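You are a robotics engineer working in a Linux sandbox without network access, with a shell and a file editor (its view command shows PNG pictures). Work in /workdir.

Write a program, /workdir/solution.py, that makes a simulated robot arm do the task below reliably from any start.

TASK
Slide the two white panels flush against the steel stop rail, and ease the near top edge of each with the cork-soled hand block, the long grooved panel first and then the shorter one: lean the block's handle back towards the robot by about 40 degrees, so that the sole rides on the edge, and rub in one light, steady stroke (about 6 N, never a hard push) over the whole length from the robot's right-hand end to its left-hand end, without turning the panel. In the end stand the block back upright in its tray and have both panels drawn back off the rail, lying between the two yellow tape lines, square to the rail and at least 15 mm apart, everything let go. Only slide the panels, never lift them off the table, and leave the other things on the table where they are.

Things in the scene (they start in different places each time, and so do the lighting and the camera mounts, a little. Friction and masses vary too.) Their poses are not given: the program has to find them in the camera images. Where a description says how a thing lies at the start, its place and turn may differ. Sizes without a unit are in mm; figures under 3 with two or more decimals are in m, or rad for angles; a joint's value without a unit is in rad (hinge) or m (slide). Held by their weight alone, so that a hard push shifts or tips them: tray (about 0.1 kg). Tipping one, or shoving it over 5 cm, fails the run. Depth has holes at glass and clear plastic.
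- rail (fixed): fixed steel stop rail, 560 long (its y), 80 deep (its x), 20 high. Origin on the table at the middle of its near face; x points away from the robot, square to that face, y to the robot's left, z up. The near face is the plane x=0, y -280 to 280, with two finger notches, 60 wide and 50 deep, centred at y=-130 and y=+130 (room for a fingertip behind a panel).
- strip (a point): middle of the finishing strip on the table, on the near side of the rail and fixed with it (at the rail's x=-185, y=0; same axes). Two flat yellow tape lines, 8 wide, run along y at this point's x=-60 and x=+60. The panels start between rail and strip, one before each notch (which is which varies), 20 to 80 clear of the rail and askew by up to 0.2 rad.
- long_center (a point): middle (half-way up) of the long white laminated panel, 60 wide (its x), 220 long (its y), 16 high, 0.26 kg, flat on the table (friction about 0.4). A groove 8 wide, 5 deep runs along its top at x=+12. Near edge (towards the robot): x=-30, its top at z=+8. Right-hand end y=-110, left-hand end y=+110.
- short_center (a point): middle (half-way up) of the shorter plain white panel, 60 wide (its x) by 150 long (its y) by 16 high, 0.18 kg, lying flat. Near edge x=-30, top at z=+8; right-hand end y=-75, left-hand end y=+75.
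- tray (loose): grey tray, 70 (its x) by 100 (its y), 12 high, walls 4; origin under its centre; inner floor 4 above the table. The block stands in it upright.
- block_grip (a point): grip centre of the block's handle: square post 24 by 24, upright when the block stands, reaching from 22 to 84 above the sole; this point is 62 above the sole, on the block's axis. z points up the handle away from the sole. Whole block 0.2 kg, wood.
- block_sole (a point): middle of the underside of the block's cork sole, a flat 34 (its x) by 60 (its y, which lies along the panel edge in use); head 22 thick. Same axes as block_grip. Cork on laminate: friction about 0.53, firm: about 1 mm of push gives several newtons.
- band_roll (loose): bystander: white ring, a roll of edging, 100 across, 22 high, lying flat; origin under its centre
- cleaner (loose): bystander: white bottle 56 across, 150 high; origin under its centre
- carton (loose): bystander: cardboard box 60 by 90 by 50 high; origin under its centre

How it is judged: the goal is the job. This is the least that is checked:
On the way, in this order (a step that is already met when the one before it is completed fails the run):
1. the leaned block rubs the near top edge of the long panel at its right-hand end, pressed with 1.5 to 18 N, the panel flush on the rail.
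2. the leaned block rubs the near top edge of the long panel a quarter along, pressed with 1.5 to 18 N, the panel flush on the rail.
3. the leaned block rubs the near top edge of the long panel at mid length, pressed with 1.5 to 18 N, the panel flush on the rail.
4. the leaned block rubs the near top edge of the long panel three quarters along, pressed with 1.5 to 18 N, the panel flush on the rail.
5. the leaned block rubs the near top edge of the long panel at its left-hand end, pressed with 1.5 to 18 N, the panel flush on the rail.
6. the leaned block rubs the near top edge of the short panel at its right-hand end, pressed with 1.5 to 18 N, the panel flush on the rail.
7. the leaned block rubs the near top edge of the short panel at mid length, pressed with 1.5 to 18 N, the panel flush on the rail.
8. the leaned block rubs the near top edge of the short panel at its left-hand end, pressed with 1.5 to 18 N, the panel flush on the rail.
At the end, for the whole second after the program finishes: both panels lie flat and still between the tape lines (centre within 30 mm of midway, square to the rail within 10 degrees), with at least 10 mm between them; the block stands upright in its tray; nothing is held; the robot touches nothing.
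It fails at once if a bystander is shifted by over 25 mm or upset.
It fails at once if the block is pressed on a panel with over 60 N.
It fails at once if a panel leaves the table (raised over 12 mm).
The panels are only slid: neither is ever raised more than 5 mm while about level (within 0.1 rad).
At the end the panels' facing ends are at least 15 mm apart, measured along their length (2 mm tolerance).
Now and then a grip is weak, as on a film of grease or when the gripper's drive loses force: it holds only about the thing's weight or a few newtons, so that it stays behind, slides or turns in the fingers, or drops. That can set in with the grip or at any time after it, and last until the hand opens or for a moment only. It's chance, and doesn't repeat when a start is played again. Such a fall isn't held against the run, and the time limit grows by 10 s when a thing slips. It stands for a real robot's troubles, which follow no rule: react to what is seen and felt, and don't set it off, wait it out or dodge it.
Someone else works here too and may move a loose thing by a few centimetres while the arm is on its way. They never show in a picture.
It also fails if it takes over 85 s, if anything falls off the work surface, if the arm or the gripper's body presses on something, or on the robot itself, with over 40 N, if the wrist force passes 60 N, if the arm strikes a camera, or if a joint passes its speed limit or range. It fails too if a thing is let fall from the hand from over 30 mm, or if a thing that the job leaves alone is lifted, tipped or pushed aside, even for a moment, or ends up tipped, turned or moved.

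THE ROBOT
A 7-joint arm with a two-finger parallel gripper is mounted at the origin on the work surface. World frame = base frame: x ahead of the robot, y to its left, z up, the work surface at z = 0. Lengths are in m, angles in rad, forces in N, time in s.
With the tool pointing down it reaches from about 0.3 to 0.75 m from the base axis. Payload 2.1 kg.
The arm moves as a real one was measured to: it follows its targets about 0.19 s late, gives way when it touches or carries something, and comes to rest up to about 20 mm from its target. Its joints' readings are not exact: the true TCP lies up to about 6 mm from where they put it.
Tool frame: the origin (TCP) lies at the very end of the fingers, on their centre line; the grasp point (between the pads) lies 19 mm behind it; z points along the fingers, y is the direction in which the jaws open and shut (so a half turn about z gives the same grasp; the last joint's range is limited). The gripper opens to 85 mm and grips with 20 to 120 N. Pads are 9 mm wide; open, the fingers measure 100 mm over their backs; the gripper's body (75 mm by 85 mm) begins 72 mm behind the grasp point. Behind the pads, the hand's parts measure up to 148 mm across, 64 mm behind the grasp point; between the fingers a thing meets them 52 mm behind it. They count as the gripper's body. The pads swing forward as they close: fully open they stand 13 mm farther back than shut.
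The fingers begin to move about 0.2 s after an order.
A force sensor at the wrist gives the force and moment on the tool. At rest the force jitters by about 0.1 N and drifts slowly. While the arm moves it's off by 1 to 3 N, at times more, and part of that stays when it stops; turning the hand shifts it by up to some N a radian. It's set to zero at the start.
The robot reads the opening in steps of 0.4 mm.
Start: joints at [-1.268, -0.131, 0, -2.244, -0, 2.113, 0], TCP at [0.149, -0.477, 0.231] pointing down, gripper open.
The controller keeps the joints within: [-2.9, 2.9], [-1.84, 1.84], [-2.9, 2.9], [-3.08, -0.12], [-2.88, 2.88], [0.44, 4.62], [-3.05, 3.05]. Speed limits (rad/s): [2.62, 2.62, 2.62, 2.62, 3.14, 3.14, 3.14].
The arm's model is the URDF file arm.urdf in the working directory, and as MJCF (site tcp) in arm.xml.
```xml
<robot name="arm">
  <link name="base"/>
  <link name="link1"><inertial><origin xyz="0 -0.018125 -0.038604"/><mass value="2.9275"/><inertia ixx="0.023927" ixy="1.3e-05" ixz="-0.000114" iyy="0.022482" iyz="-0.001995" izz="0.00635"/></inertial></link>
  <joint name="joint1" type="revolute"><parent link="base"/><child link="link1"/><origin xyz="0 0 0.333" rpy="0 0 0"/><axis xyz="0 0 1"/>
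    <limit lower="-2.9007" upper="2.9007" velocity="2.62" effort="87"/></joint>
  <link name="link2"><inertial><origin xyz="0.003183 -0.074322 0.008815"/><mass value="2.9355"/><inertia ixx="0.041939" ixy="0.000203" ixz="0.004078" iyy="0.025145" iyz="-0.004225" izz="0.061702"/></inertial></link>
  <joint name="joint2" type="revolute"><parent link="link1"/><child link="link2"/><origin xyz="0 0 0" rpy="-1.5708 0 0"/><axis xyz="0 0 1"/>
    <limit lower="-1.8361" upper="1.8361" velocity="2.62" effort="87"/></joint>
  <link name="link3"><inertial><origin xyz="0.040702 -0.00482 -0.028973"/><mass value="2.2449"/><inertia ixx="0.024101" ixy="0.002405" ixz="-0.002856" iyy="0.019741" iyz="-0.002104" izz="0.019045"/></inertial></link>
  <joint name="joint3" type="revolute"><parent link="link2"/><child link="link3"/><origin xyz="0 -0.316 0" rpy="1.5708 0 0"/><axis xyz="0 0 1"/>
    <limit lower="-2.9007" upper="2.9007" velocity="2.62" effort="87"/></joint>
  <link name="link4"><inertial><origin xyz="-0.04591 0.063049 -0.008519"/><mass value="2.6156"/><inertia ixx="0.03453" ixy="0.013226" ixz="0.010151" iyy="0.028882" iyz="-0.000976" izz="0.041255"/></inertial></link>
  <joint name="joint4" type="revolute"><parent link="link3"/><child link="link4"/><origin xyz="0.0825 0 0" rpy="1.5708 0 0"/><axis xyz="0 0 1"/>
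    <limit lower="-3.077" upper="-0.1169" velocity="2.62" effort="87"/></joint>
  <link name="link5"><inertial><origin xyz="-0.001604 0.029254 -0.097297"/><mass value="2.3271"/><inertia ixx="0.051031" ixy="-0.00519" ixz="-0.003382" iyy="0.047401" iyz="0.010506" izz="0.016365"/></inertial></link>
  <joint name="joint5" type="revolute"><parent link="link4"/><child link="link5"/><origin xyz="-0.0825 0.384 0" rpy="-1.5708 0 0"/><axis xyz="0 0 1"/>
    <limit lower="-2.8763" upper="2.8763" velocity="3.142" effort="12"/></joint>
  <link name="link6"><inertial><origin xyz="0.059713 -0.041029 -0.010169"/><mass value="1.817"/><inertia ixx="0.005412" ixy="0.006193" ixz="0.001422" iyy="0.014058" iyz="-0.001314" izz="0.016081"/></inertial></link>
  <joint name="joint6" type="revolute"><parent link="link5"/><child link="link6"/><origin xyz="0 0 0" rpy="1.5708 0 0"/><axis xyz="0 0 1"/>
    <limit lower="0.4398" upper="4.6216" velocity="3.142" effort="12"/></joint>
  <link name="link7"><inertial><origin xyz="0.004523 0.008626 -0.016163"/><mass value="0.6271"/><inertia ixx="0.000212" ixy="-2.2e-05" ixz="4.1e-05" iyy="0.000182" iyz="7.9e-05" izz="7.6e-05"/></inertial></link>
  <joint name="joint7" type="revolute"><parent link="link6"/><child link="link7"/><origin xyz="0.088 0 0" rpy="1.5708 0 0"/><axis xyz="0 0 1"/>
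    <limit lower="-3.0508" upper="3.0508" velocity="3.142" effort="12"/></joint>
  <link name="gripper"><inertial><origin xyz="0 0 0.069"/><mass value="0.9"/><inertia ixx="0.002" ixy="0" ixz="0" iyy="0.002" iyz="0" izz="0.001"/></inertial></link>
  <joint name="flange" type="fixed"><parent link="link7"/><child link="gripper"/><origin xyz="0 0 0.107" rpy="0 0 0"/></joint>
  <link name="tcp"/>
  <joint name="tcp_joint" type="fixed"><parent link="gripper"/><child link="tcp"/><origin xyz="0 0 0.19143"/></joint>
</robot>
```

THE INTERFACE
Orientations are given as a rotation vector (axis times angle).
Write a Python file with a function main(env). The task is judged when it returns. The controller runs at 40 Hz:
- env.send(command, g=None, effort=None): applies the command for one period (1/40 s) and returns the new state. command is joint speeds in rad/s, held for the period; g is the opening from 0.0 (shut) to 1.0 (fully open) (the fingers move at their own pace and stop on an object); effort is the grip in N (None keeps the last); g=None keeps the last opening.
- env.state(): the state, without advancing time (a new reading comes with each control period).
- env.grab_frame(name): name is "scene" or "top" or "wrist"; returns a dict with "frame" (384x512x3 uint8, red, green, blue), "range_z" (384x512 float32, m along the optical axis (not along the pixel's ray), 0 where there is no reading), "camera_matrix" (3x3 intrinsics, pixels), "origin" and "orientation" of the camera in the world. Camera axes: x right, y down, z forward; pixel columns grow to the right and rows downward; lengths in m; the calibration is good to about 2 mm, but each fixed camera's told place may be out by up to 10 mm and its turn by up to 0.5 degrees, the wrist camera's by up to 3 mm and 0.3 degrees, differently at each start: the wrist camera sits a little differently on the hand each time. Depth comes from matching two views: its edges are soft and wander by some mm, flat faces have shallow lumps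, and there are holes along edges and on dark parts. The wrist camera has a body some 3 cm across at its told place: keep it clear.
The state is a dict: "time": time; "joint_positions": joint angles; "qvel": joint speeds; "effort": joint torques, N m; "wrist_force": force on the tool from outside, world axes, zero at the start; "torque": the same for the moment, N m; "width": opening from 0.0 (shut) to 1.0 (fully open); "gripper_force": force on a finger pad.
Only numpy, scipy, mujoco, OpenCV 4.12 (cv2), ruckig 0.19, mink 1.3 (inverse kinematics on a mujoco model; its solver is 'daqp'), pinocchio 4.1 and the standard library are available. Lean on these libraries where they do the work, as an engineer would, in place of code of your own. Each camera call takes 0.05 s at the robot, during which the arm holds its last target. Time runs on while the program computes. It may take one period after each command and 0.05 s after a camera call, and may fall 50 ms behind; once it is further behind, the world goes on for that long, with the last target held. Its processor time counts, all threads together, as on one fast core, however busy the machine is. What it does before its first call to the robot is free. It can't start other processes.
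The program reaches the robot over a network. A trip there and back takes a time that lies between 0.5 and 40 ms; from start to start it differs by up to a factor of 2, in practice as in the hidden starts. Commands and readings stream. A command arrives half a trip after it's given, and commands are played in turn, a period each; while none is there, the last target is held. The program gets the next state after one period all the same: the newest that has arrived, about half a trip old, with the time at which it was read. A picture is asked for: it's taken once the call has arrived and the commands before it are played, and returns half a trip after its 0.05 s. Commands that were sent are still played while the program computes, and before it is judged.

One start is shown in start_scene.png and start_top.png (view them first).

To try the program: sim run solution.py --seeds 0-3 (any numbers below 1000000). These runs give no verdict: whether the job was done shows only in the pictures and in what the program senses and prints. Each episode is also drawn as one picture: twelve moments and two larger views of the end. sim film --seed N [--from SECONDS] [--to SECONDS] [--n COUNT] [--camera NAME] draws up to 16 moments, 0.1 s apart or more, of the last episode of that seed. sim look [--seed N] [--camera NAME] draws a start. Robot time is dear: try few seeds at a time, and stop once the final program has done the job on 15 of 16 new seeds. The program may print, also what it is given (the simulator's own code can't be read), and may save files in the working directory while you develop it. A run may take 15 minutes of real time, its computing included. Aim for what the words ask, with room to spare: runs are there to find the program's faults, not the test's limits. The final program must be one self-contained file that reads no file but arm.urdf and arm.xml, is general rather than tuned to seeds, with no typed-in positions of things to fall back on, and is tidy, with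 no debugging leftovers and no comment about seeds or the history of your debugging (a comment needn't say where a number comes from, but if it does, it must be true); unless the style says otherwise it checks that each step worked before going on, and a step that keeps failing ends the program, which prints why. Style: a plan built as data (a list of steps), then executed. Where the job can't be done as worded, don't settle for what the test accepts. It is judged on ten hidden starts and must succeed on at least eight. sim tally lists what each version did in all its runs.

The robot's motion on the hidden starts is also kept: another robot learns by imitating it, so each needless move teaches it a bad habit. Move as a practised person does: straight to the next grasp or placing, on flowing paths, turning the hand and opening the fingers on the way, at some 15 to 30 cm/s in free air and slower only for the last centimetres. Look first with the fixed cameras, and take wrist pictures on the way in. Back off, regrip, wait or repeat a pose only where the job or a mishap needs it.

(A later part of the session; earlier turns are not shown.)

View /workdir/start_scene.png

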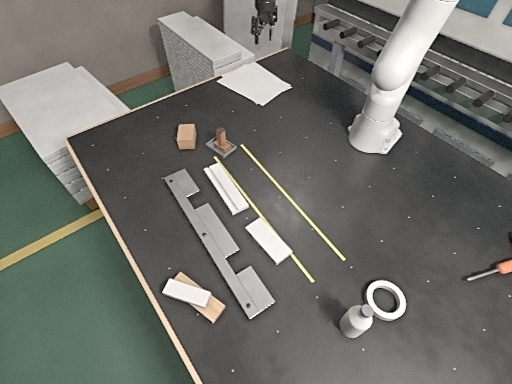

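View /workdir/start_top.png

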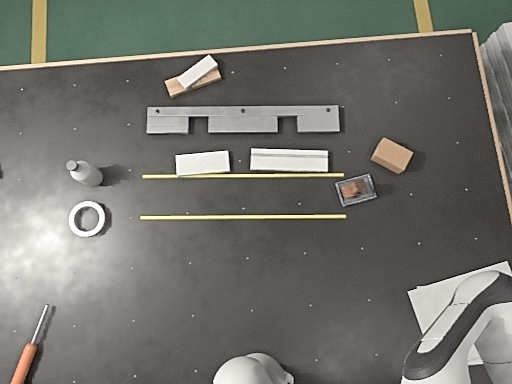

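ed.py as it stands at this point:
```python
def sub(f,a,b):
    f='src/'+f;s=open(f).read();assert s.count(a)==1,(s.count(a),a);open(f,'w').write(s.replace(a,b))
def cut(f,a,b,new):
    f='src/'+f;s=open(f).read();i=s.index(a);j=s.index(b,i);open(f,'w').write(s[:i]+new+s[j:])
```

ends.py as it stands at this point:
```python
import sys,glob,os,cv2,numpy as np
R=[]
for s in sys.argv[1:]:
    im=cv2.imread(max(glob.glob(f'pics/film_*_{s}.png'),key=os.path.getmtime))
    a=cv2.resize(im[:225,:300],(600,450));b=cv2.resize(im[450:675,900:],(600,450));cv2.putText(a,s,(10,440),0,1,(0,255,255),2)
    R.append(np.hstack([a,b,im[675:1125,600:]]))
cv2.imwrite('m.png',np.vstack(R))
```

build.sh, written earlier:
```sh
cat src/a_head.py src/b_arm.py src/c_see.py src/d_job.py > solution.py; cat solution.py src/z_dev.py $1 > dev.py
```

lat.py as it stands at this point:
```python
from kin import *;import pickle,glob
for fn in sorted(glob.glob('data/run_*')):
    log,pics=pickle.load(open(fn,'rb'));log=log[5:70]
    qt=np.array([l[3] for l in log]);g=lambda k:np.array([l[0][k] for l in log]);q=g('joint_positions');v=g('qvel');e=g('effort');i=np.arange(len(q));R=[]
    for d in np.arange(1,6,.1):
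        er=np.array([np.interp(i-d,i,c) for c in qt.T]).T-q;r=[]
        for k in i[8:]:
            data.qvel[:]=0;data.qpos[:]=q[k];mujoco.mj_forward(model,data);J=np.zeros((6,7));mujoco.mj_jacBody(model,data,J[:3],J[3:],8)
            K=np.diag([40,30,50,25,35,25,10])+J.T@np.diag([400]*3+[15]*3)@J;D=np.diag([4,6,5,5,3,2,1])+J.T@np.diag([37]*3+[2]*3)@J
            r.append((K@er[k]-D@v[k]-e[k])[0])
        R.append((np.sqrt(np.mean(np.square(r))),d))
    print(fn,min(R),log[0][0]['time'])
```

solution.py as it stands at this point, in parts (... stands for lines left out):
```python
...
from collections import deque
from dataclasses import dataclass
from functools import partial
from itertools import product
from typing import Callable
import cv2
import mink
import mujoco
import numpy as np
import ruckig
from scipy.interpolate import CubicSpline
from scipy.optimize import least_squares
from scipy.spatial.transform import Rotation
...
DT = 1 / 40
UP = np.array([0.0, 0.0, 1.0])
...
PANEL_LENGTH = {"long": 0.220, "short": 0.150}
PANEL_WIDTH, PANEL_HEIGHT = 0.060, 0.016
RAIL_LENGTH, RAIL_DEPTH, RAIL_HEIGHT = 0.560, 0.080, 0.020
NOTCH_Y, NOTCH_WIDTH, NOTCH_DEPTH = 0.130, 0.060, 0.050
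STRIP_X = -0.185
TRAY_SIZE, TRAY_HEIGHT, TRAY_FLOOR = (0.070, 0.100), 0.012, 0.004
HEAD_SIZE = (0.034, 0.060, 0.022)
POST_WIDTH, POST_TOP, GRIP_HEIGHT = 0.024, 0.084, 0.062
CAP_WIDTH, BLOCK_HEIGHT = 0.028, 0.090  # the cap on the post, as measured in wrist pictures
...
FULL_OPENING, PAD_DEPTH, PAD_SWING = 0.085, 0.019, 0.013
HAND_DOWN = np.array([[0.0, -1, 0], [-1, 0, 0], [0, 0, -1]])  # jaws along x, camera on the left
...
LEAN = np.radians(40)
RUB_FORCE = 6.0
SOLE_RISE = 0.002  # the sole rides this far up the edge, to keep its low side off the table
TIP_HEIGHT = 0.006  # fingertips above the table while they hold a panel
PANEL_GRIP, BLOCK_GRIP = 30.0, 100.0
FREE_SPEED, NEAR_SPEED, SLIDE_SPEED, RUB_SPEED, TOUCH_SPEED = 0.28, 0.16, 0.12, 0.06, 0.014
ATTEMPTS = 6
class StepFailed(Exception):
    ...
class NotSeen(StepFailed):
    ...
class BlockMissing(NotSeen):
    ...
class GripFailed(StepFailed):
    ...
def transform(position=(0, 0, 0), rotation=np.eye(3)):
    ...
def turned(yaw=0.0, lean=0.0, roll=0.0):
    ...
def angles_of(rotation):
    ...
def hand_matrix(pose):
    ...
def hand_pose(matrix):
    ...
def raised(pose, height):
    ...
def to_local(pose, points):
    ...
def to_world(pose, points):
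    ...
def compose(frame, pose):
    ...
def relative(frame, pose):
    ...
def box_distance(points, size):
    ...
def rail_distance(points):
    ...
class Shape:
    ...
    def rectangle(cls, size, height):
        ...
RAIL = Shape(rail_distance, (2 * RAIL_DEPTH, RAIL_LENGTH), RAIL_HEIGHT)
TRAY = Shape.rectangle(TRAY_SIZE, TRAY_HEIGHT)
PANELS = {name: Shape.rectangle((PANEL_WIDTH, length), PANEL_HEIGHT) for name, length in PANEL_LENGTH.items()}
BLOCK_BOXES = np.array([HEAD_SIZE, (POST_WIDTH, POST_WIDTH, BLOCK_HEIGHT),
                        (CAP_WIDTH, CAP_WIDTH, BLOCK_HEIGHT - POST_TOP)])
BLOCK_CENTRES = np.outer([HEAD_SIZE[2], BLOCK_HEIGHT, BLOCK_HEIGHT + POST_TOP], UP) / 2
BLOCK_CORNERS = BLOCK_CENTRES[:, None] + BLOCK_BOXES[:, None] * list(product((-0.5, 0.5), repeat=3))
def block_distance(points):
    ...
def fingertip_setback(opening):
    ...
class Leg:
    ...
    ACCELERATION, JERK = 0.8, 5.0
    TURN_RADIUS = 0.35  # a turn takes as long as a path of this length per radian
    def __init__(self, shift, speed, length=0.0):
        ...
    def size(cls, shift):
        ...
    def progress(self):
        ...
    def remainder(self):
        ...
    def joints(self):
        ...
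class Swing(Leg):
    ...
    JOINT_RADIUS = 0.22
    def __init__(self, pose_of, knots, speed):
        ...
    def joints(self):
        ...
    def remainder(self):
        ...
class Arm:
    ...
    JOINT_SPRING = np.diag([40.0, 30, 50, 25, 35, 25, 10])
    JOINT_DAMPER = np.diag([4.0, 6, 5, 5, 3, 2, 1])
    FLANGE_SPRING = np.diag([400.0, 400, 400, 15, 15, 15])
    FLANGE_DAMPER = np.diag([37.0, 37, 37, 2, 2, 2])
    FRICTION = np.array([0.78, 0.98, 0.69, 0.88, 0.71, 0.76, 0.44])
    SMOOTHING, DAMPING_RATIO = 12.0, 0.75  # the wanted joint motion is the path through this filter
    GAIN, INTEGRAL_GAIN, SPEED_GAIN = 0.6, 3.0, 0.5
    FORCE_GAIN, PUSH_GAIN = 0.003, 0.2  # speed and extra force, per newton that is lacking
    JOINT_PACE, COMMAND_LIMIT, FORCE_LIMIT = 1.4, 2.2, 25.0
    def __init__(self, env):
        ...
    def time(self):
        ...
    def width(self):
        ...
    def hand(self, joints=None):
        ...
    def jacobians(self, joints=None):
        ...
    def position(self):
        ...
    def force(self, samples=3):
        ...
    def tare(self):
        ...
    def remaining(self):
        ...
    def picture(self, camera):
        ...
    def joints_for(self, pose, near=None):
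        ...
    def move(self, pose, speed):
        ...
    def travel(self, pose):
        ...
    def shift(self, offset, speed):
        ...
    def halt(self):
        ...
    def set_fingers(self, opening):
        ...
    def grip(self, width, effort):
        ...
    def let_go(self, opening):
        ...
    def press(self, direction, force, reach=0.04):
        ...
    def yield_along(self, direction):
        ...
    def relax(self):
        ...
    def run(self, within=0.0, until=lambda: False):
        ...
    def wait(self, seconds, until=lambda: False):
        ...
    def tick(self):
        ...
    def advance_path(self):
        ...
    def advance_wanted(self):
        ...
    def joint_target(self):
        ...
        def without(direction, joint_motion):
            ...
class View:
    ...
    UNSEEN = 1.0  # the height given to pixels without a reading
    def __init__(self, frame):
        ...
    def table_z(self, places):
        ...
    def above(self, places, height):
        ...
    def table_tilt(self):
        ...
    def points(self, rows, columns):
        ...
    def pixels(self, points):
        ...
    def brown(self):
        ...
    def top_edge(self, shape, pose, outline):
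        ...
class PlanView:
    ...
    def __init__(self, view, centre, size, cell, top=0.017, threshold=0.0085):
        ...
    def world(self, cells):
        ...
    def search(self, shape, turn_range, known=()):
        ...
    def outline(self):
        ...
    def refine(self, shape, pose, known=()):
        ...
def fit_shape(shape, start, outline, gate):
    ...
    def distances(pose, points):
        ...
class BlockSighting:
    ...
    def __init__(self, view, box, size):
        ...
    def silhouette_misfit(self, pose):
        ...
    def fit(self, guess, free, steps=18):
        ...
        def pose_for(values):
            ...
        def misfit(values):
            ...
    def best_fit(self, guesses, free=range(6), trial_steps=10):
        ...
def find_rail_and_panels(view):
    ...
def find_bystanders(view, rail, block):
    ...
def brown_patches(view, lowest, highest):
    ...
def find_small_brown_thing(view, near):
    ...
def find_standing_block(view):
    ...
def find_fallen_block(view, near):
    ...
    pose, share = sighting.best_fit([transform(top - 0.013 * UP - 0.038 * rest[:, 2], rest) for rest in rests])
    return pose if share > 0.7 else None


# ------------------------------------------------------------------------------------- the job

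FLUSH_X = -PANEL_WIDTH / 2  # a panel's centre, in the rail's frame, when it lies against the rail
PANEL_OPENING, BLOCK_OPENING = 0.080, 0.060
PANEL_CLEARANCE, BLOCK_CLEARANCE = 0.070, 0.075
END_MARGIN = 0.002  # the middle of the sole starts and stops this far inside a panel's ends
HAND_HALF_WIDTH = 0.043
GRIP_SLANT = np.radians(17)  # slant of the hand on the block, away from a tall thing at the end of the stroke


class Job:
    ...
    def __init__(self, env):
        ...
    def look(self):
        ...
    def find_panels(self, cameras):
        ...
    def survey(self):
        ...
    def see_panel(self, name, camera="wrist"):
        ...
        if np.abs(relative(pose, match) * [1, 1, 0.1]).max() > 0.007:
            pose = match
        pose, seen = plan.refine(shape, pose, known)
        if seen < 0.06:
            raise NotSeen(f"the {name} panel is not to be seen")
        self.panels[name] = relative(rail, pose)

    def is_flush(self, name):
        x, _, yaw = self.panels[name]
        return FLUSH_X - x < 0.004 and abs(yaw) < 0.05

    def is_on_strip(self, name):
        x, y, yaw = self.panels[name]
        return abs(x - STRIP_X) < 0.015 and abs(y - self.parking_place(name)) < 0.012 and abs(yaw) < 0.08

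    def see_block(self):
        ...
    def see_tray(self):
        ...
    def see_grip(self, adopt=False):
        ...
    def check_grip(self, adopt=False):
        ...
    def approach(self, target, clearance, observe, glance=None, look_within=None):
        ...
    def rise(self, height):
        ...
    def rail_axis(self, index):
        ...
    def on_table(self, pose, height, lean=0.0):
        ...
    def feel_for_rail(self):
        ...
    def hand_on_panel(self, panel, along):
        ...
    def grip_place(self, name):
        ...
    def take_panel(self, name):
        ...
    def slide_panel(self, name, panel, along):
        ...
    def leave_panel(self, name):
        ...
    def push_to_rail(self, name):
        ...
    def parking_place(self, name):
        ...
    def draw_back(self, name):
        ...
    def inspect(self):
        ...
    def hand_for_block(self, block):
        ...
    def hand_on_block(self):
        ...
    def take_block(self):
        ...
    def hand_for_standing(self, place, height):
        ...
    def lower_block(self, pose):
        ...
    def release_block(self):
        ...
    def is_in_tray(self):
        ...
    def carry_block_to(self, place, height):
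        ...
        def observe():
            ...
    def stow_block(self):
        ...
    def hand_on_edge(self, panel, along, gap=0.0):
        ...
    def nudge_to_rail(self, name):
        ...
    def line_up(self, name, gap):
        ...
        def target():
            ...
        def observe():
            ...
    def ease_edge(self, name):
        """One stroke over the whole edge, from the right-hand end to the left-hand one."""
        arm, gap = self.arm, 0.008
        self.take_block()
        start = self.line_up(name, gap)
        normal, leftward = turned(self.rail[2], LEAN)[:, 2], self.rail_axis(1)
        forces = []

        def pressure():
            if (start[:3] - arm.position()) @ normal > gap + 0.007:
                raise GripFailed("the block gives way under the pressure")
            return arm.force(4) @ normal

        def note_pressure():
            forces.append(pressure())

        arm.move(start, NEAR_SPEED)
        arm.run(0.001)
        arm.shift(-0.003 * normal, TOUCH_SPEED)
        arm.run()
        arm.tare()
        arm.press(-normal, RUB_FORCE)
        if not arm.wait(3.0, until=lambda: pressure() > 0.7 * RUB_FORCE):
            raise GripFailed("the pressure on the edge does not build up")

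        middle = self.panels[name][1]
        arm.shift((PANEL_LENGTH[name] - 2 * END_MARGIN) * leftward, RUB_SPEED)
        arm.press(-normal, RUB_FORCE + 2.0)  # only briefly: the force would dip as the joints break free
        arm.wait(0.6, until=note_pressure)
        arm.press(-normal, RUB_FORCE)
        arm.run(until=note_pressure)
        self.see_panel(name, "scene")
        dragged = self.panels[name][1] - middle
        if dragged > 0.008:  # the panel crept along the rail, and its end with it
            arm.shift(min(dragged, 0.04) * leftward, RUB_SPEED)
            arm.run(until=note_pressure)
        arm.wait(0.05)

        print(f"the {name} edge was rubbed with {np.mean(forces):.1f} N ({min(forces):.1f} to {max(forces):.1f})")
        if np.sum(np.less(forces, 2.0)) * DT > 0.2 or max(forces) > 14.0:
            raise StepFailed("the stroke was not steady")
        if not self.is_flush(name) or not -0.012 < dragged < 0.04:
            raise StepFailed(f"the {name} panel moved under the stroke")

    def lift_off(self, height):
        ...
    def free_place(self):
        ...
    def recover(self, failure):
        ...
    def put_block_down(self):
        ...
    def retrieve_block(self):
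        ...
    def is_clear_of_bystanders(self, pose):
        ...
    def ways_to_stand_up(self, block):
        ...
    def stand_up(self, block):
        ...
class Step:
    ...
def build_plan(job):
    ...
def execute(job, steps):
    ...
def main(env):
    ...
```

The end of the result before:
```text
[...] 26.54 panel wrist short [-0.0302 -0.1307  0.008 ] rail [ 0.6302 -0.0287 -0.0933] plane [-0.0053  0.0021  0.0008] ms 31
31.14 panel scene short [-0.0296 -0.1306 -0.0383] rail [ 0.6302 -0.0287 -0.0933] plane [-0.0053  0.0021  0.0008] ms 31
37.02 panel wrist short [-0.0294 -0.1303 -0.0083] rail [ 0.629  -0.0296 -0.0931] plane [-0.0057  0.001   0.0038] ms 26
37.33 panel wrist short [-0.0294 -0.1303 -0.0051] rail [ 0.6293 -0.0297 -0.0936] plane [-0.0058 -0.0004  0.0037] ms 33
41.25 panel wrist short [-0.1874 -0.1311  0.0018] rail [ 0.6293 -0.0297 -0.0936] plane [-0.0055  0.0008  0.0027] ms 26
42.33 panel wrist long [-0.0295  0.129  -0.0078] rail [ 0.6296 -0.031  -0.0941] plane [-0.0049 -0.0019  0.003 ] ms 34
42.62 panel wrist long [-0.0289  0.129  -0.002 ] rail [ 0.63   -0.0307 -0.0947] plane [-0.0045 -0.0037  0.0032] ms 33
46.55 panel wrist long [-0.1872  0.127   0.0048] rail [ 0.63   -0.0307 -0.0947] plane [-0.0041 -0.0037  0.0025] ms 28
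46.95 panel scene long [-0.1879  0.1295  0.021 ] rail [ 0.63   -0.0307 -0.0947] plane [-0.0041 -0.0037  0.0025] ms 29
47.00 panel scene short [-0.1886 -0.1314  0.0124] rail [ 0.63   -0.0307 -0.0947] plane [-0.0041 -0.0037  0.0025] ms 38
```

```bash
cd /workdir && export OMP_NUM_THREADS=1 OPENBLAS_NUM_THREADS=1 && cat > t6.py <<'E'
exec(open('solution.py').read())
import pickle,glob,os,sys
np.set_printoptions(precision=1,suppress=True,linewidth=200)
tiles=[]
for fn in sorted(glob.glob('data/run_*'),key=os.path.getmtime):
    try: notes=[n.replace('[',' ').replace(']',' ').split() for n in open(fn.replace('run_','notes_').replace('pkl','txt'))]
    except: continue
    log,pics=pickle.load(open(fn,'rb'))
    W=[w for w in notes if w[1]=='panel'];out=[]
    for i,w in enumerate(W):
        if w[2]=='scene':
            out.append('%s%s'%(w[3][0],np.array(w[4:7],float)*1e3))
    print(fn[9:14],*out)
log,pics=pickle.load(open('data/run_28572.pkl','rb'))
f=[p for p in pics if p[1]=='scene' and 30<p[0]<32][0][2];v=View(f)
c=v.pixels(np.array([.59,-.13,0.016])).astype(int);s=np.s_[c[1]-50:c[1]+50,c[0]-60:c[0]+60]
h=cv2.applyColorMap(np.clip(v.height/.04*255,0,255).astype('u1'),cv2.COLORMAP_JET)
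cv2.imwrite('m.png',cv2.resize(np.hstack([v.colour[s][...,::-1],h[s]]),None,fx=6,fy=6,interpolation=0))
E
python t6.py
```

View /workdir/m.png

View /workdir/pics/part_3_104.png

```text
26324 l[-30.5 130.9  -4.8] l[-30.5 131.7  -2.9] s[ -30.2 -132.8   -3.9] s[ -30.3 -132.8   15.9] l[-183.9  131.    35.4] s[-183.7 -131.    20.4]
25308 l[ -32.4 -129.9   -1.3] l[ -32.  -130.3    7.4] l[ -31.7 -129.     4.8] s[-31.3 126.4   1.4] s[-31.1 126.8 -12.9] l[-191.3 -125.8    4.6] s[-189.6  131.4    9.6]
25121 l[ -31.6 -129.3   -2.3] l[ -31.3 -129.8    3.6] l[ -31.3 -126.7   -5.3] s[-30.9 132.1  -1.9] s[-30.5 132.1  -8.2] l[-184.4 -126.6   11.4] s[-183.5  130.1   23. ]
26614 l[ -30.9 -124.3   11. ] l[ -30.5 -128.9   12.6] l[ -30.8 -129.8   11.6] s[-31.4 130.9   1.2] s[-31.3 130.2  -1.7] l[-187.2 -130.1    7.3] s[-186.7  132.3    8.3]
27366 l[ -31.8 -132.1   -4. ] l[ -31.  -132.6   -4. ] s[-30.7 131.5  -1.9] s[-30.1 131.4 -13.2] l[-185.7 -128.    -1.6] s[-186.3  132.7   -3.1]
27871 l[ -30.3 -131.3  -14.3] l[ -30.7 -131.    -5.5] s[-30.3 131.6   4.7] s[-30.1 131.4   2. ] l[-185.7 -129.3    8.5] s[-185.2  131.5   10.2]
28751 l[ -31.1 -131.1    3.4] l[ -29.8 -130.4  -10.1] s[-30.6 129.8  -4.4] s[-30.5 129.9  -8.7] l[-184.4 -131.5   18.2] s[-184.6  129.8   13. ]
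27077 l[ -31.5 -130.7   -1.8] l[ -31.3 -131.2   -4.6] s[-32.9 130.3   7.8] s[-32.1 129.8  -6.8] l[-186.9 -132.3  -21.2] s[-185.3  127.9   32. ]
28385 l[ -30.1 -125.7    8.6] l[ -30.5 -129.8    1.7] s[-30.6 131.4  -0.2] s[-30.2 131.9  -8.1] l[-186.5 -132.1    8.3] s[-187.1  129.8    2.8]
26126 l[ -30.6 -132.4    1.1] l[ -29.8 -129.6    6. ] s[-30.4 131.2   0.5] s[-30.1 131.    8.2] l[-182.1 -127.8   16.7] s[-184.5  131.4   16.3]
26290 l[-31.3 132.    1. ] l[-30.7 130.9  -4.8] s[ -30.2 -129.7    5.5] s[ -29.4 -127.5  -35.6] l[-187.6  129.2   22. ] s[-187.9 -133.3  -16.7]
28900 l[-31.9 128.8  -3.6] l[-31.1 128.2 -13.2] s[ -31.6 -131.9    3.8] s[ -31.8 -130.9    8.4] l[-188.3  127.1    9.7] s[-187.9 -130.7    1.2]
29039 l[ -30.9 -129.6   -0.4] l[ -31.2 -132.9    6.9] l[ -29.3 -130.9   -1.7] s[-30.8 131.5  -0.8] s[-30.4 131.1  -9.5] l[-189.4 -132.     8.9] s[-189.5  127.9    5.1]
25806 l[-30.8 132.8  -0.1] l[-30.8 131.7  -1.8] l[-30.7 131.1  -1.8] s[ -30.7 -128.6   -7.5] s[ -30.6 -130.4    0.1] l[-183.3  132.1   13.6] s[-183.3 -130.2   -0.7]
28572 l[-31.6 131.    0.6] l[-31.5 129.5  -1.3] s[ -31.8 -132.1   -0.9] s[ -29.6 -130.6  -38.3] l[-187.9  129.5   21. ] s[-188.6 -131.4   12.4]
```

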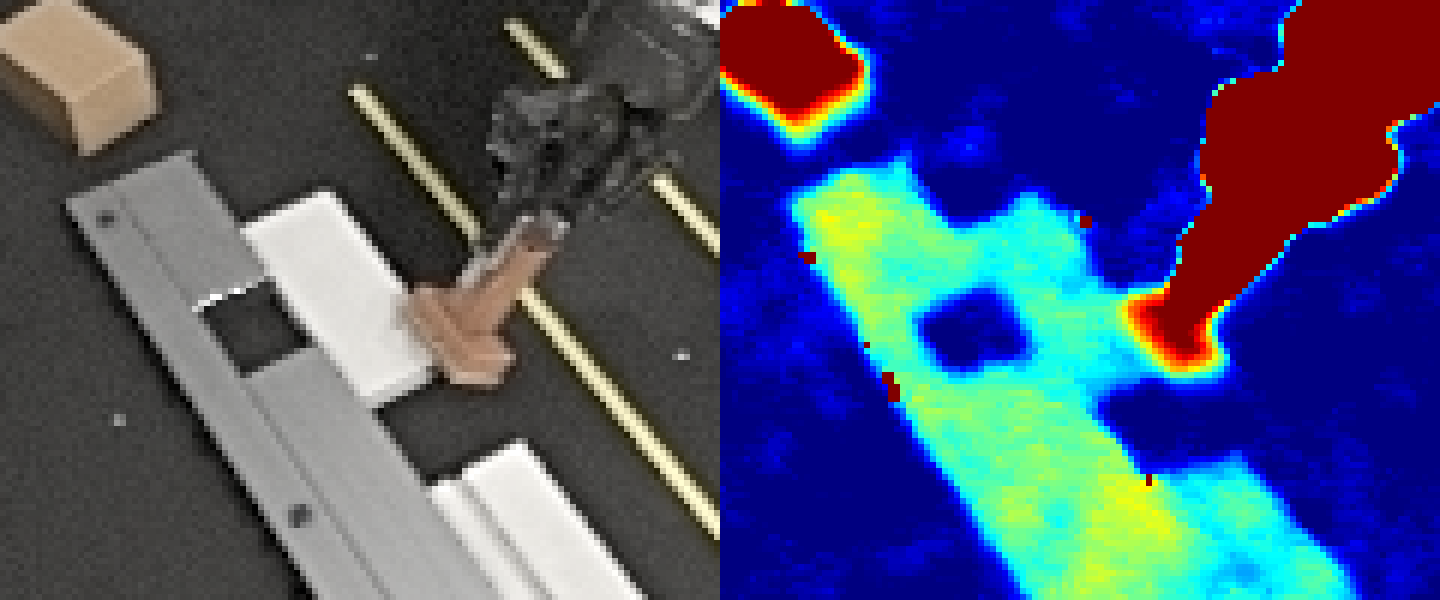

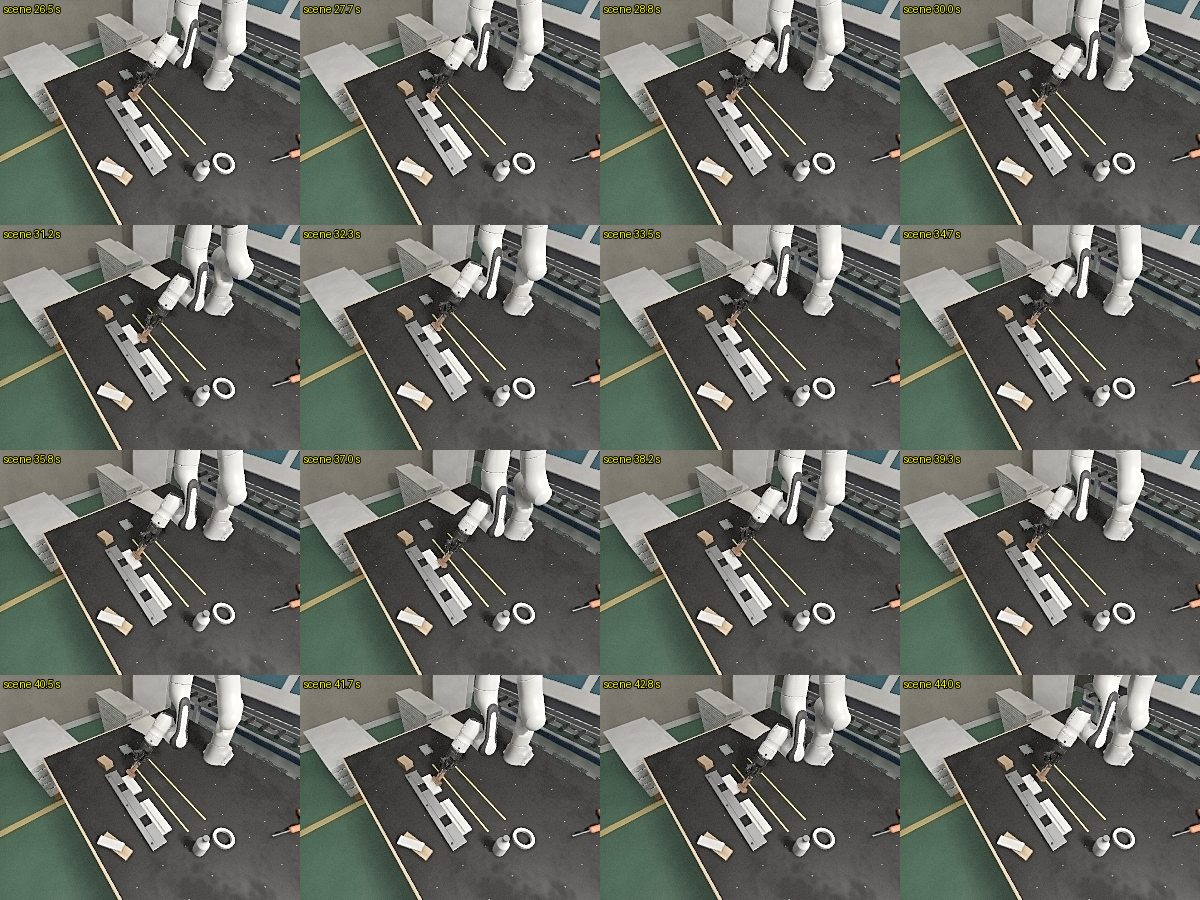

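```bash
cd /workdir && export OMP_NUM_THREADS=1 OPENBLAS_NUM_THREADS=1 && python - <<'E'
import glob,numpy as np
np.set_printoptions(precision=1,suppress=True)
for cam in('wrist','scene'):
    A=np.array([[float(x) for x in w[4:7]] for f in glob.glob('data/notes_*') for w in (n.replace('[',' ').replace(']',' ').split() for n in open(f)) if w[1]=='panel' and w[2]==cam])*1e3
    F=A[A[:,0]>-40];print(cam,len(F),'x',np.sort(F[:,0])[:6],F[:,0].mean(),F[:,0].std(),'yaw',np.sort(np.abs(F[:,2]))[-5:])
    S=A[A[:,0]<-170];print('   strip',len(S),S[:,0].min(),S[:,0].max(),np.sort(np.abs(S[:,2]))[-5:])
E
python - <<'E'
from ed import *
sub('d_job.py','''    def is_flush(self, name):
        x, _, yaw = self.panels[name]
        return FLUSH_X - x < 0.004 and abs(yaw) < 0.05
''','''    def is_flush(self, name, camera="wrist"):
        """Judged by the panel's middle: it shows more surely than a turn, and a turn takes it off the rail too."""
        return FLUSH_X - self.panels[name][0] < FLUSH_TOLERANCE[camera]
''')
sub('d_job.py','''PANEL_OPENING, BLOCK_OPENING =''','''FLUSH_TOLERANCE = {"wrist": 0.0035, "scene": 0.006}
PANEL_OPENING, BLOCK_OPENING =''')
sub('d_job.py','if not self.is_flush(name) or not -0.012','if not self.is_flush(name, "scene") or not -0.012')
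sub('d_job.py','abs(yaw) < 0.08','abs(yaw) < 0.1')
E
sh build.sh; awk 'length>120' solution.py; md5sum solution.py
```

```text
wrist 123 x [-33.4 -32.9 -32.4 -32.4 -32.1 -31.5] -30.27560975609756 0.7822566338521082 yaw [12.2 13.1 15.  16.9 17. ]
   strip 30 -190.70000000000002 -184.70000000000002 [5.4 5.7 6.1 6.2 7.8]
scene 65 x [-32.9 -32.4 -32.1 -32.  -31.9 -31.8] -30.866153846153843 0.7082539577291841 yaw [13.2 14.3 15.9 35.6 38.3]
   strip 30 -191.3 -182.10000000000002 [21.2 22.  23.  32.  35.4]
7a050591b395e87afc8c57990f7988c7  solution.py
```

```bash
cd /workdir && export OMP_NUM_THREADS=1 OPENBLAS_NUM_THREADS=1 && sed -i 's/"wrist": 0.0035/"wrist": 0.004/' src/d_job.py && sh build.sh && md5sum solution.py && sim run solution.py --seeds 200-203 | grep -v 'done: \(find\|slide\|take\|ease\|lift\|stand\|draw\)\|printed\|drawn'; python ends.py 200 201 202 203
```

View /workdir/m.png

```text
2c7d0d1e23cca349ed4de01b1458a022  solution.py
seed 200: ran (46.53 s, 0.11 s of it while the program computed)
  peaks (forces smoothed over 0.04 s; joint_speed as a share of its limit): {'wrist_N': 7.88, 'joint_speed': 0.55}
    the long edge was rubbed with 5.9 N (5.0 to 7.2)
    the short edge was rubbed with 6.1 N (4.8 to 7.6)
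     45.2 s  done: inspect the panels
seed 201: ran (48.69 s, 0.1 s of it while the program computed)
  peaks (forces smoothed over 0.04 s; joint_speed as a share of its limit): {'wrist_N': 7.93, 'joint_speed': 0.55}
    the long edge was rubbed with 6.0 N (3.7 to 8.7)
    the short edge was rubbed with 6.2 N (5.6 to 7.6)
     47.4 s  done: inspect the panels
seed 202: ran (47.52 s, 0.1 s of it while the program computed)
  peaks (forces smoothed over 0.04 s; joint_speed as a share of its limit): {'wrist_N': 8.07, 'joint_speed': 0.55}
    the long edge was rubbed with 6.2 N (5.0 to 7.5)
    the short edge was rubbed with 6.0 N (4.6 to 7.8)
     46.2 s  done: inspect the panels
seed 203: ran (45.74 s, 0.1 s of it while the program computed)
  peaks (forces smoothed over 0.04 s; joint_speed as a share of its limit): {'wrist_N': 8.07, 'joint_speed': 0.56}
    the long edge was rubbed with 6.1 N (4.9 to 7.9)
    the short edge was rubbed with 6.2 N (4.9 to 7.8)
     44.4 s  done: inspect the panels
4 run
```

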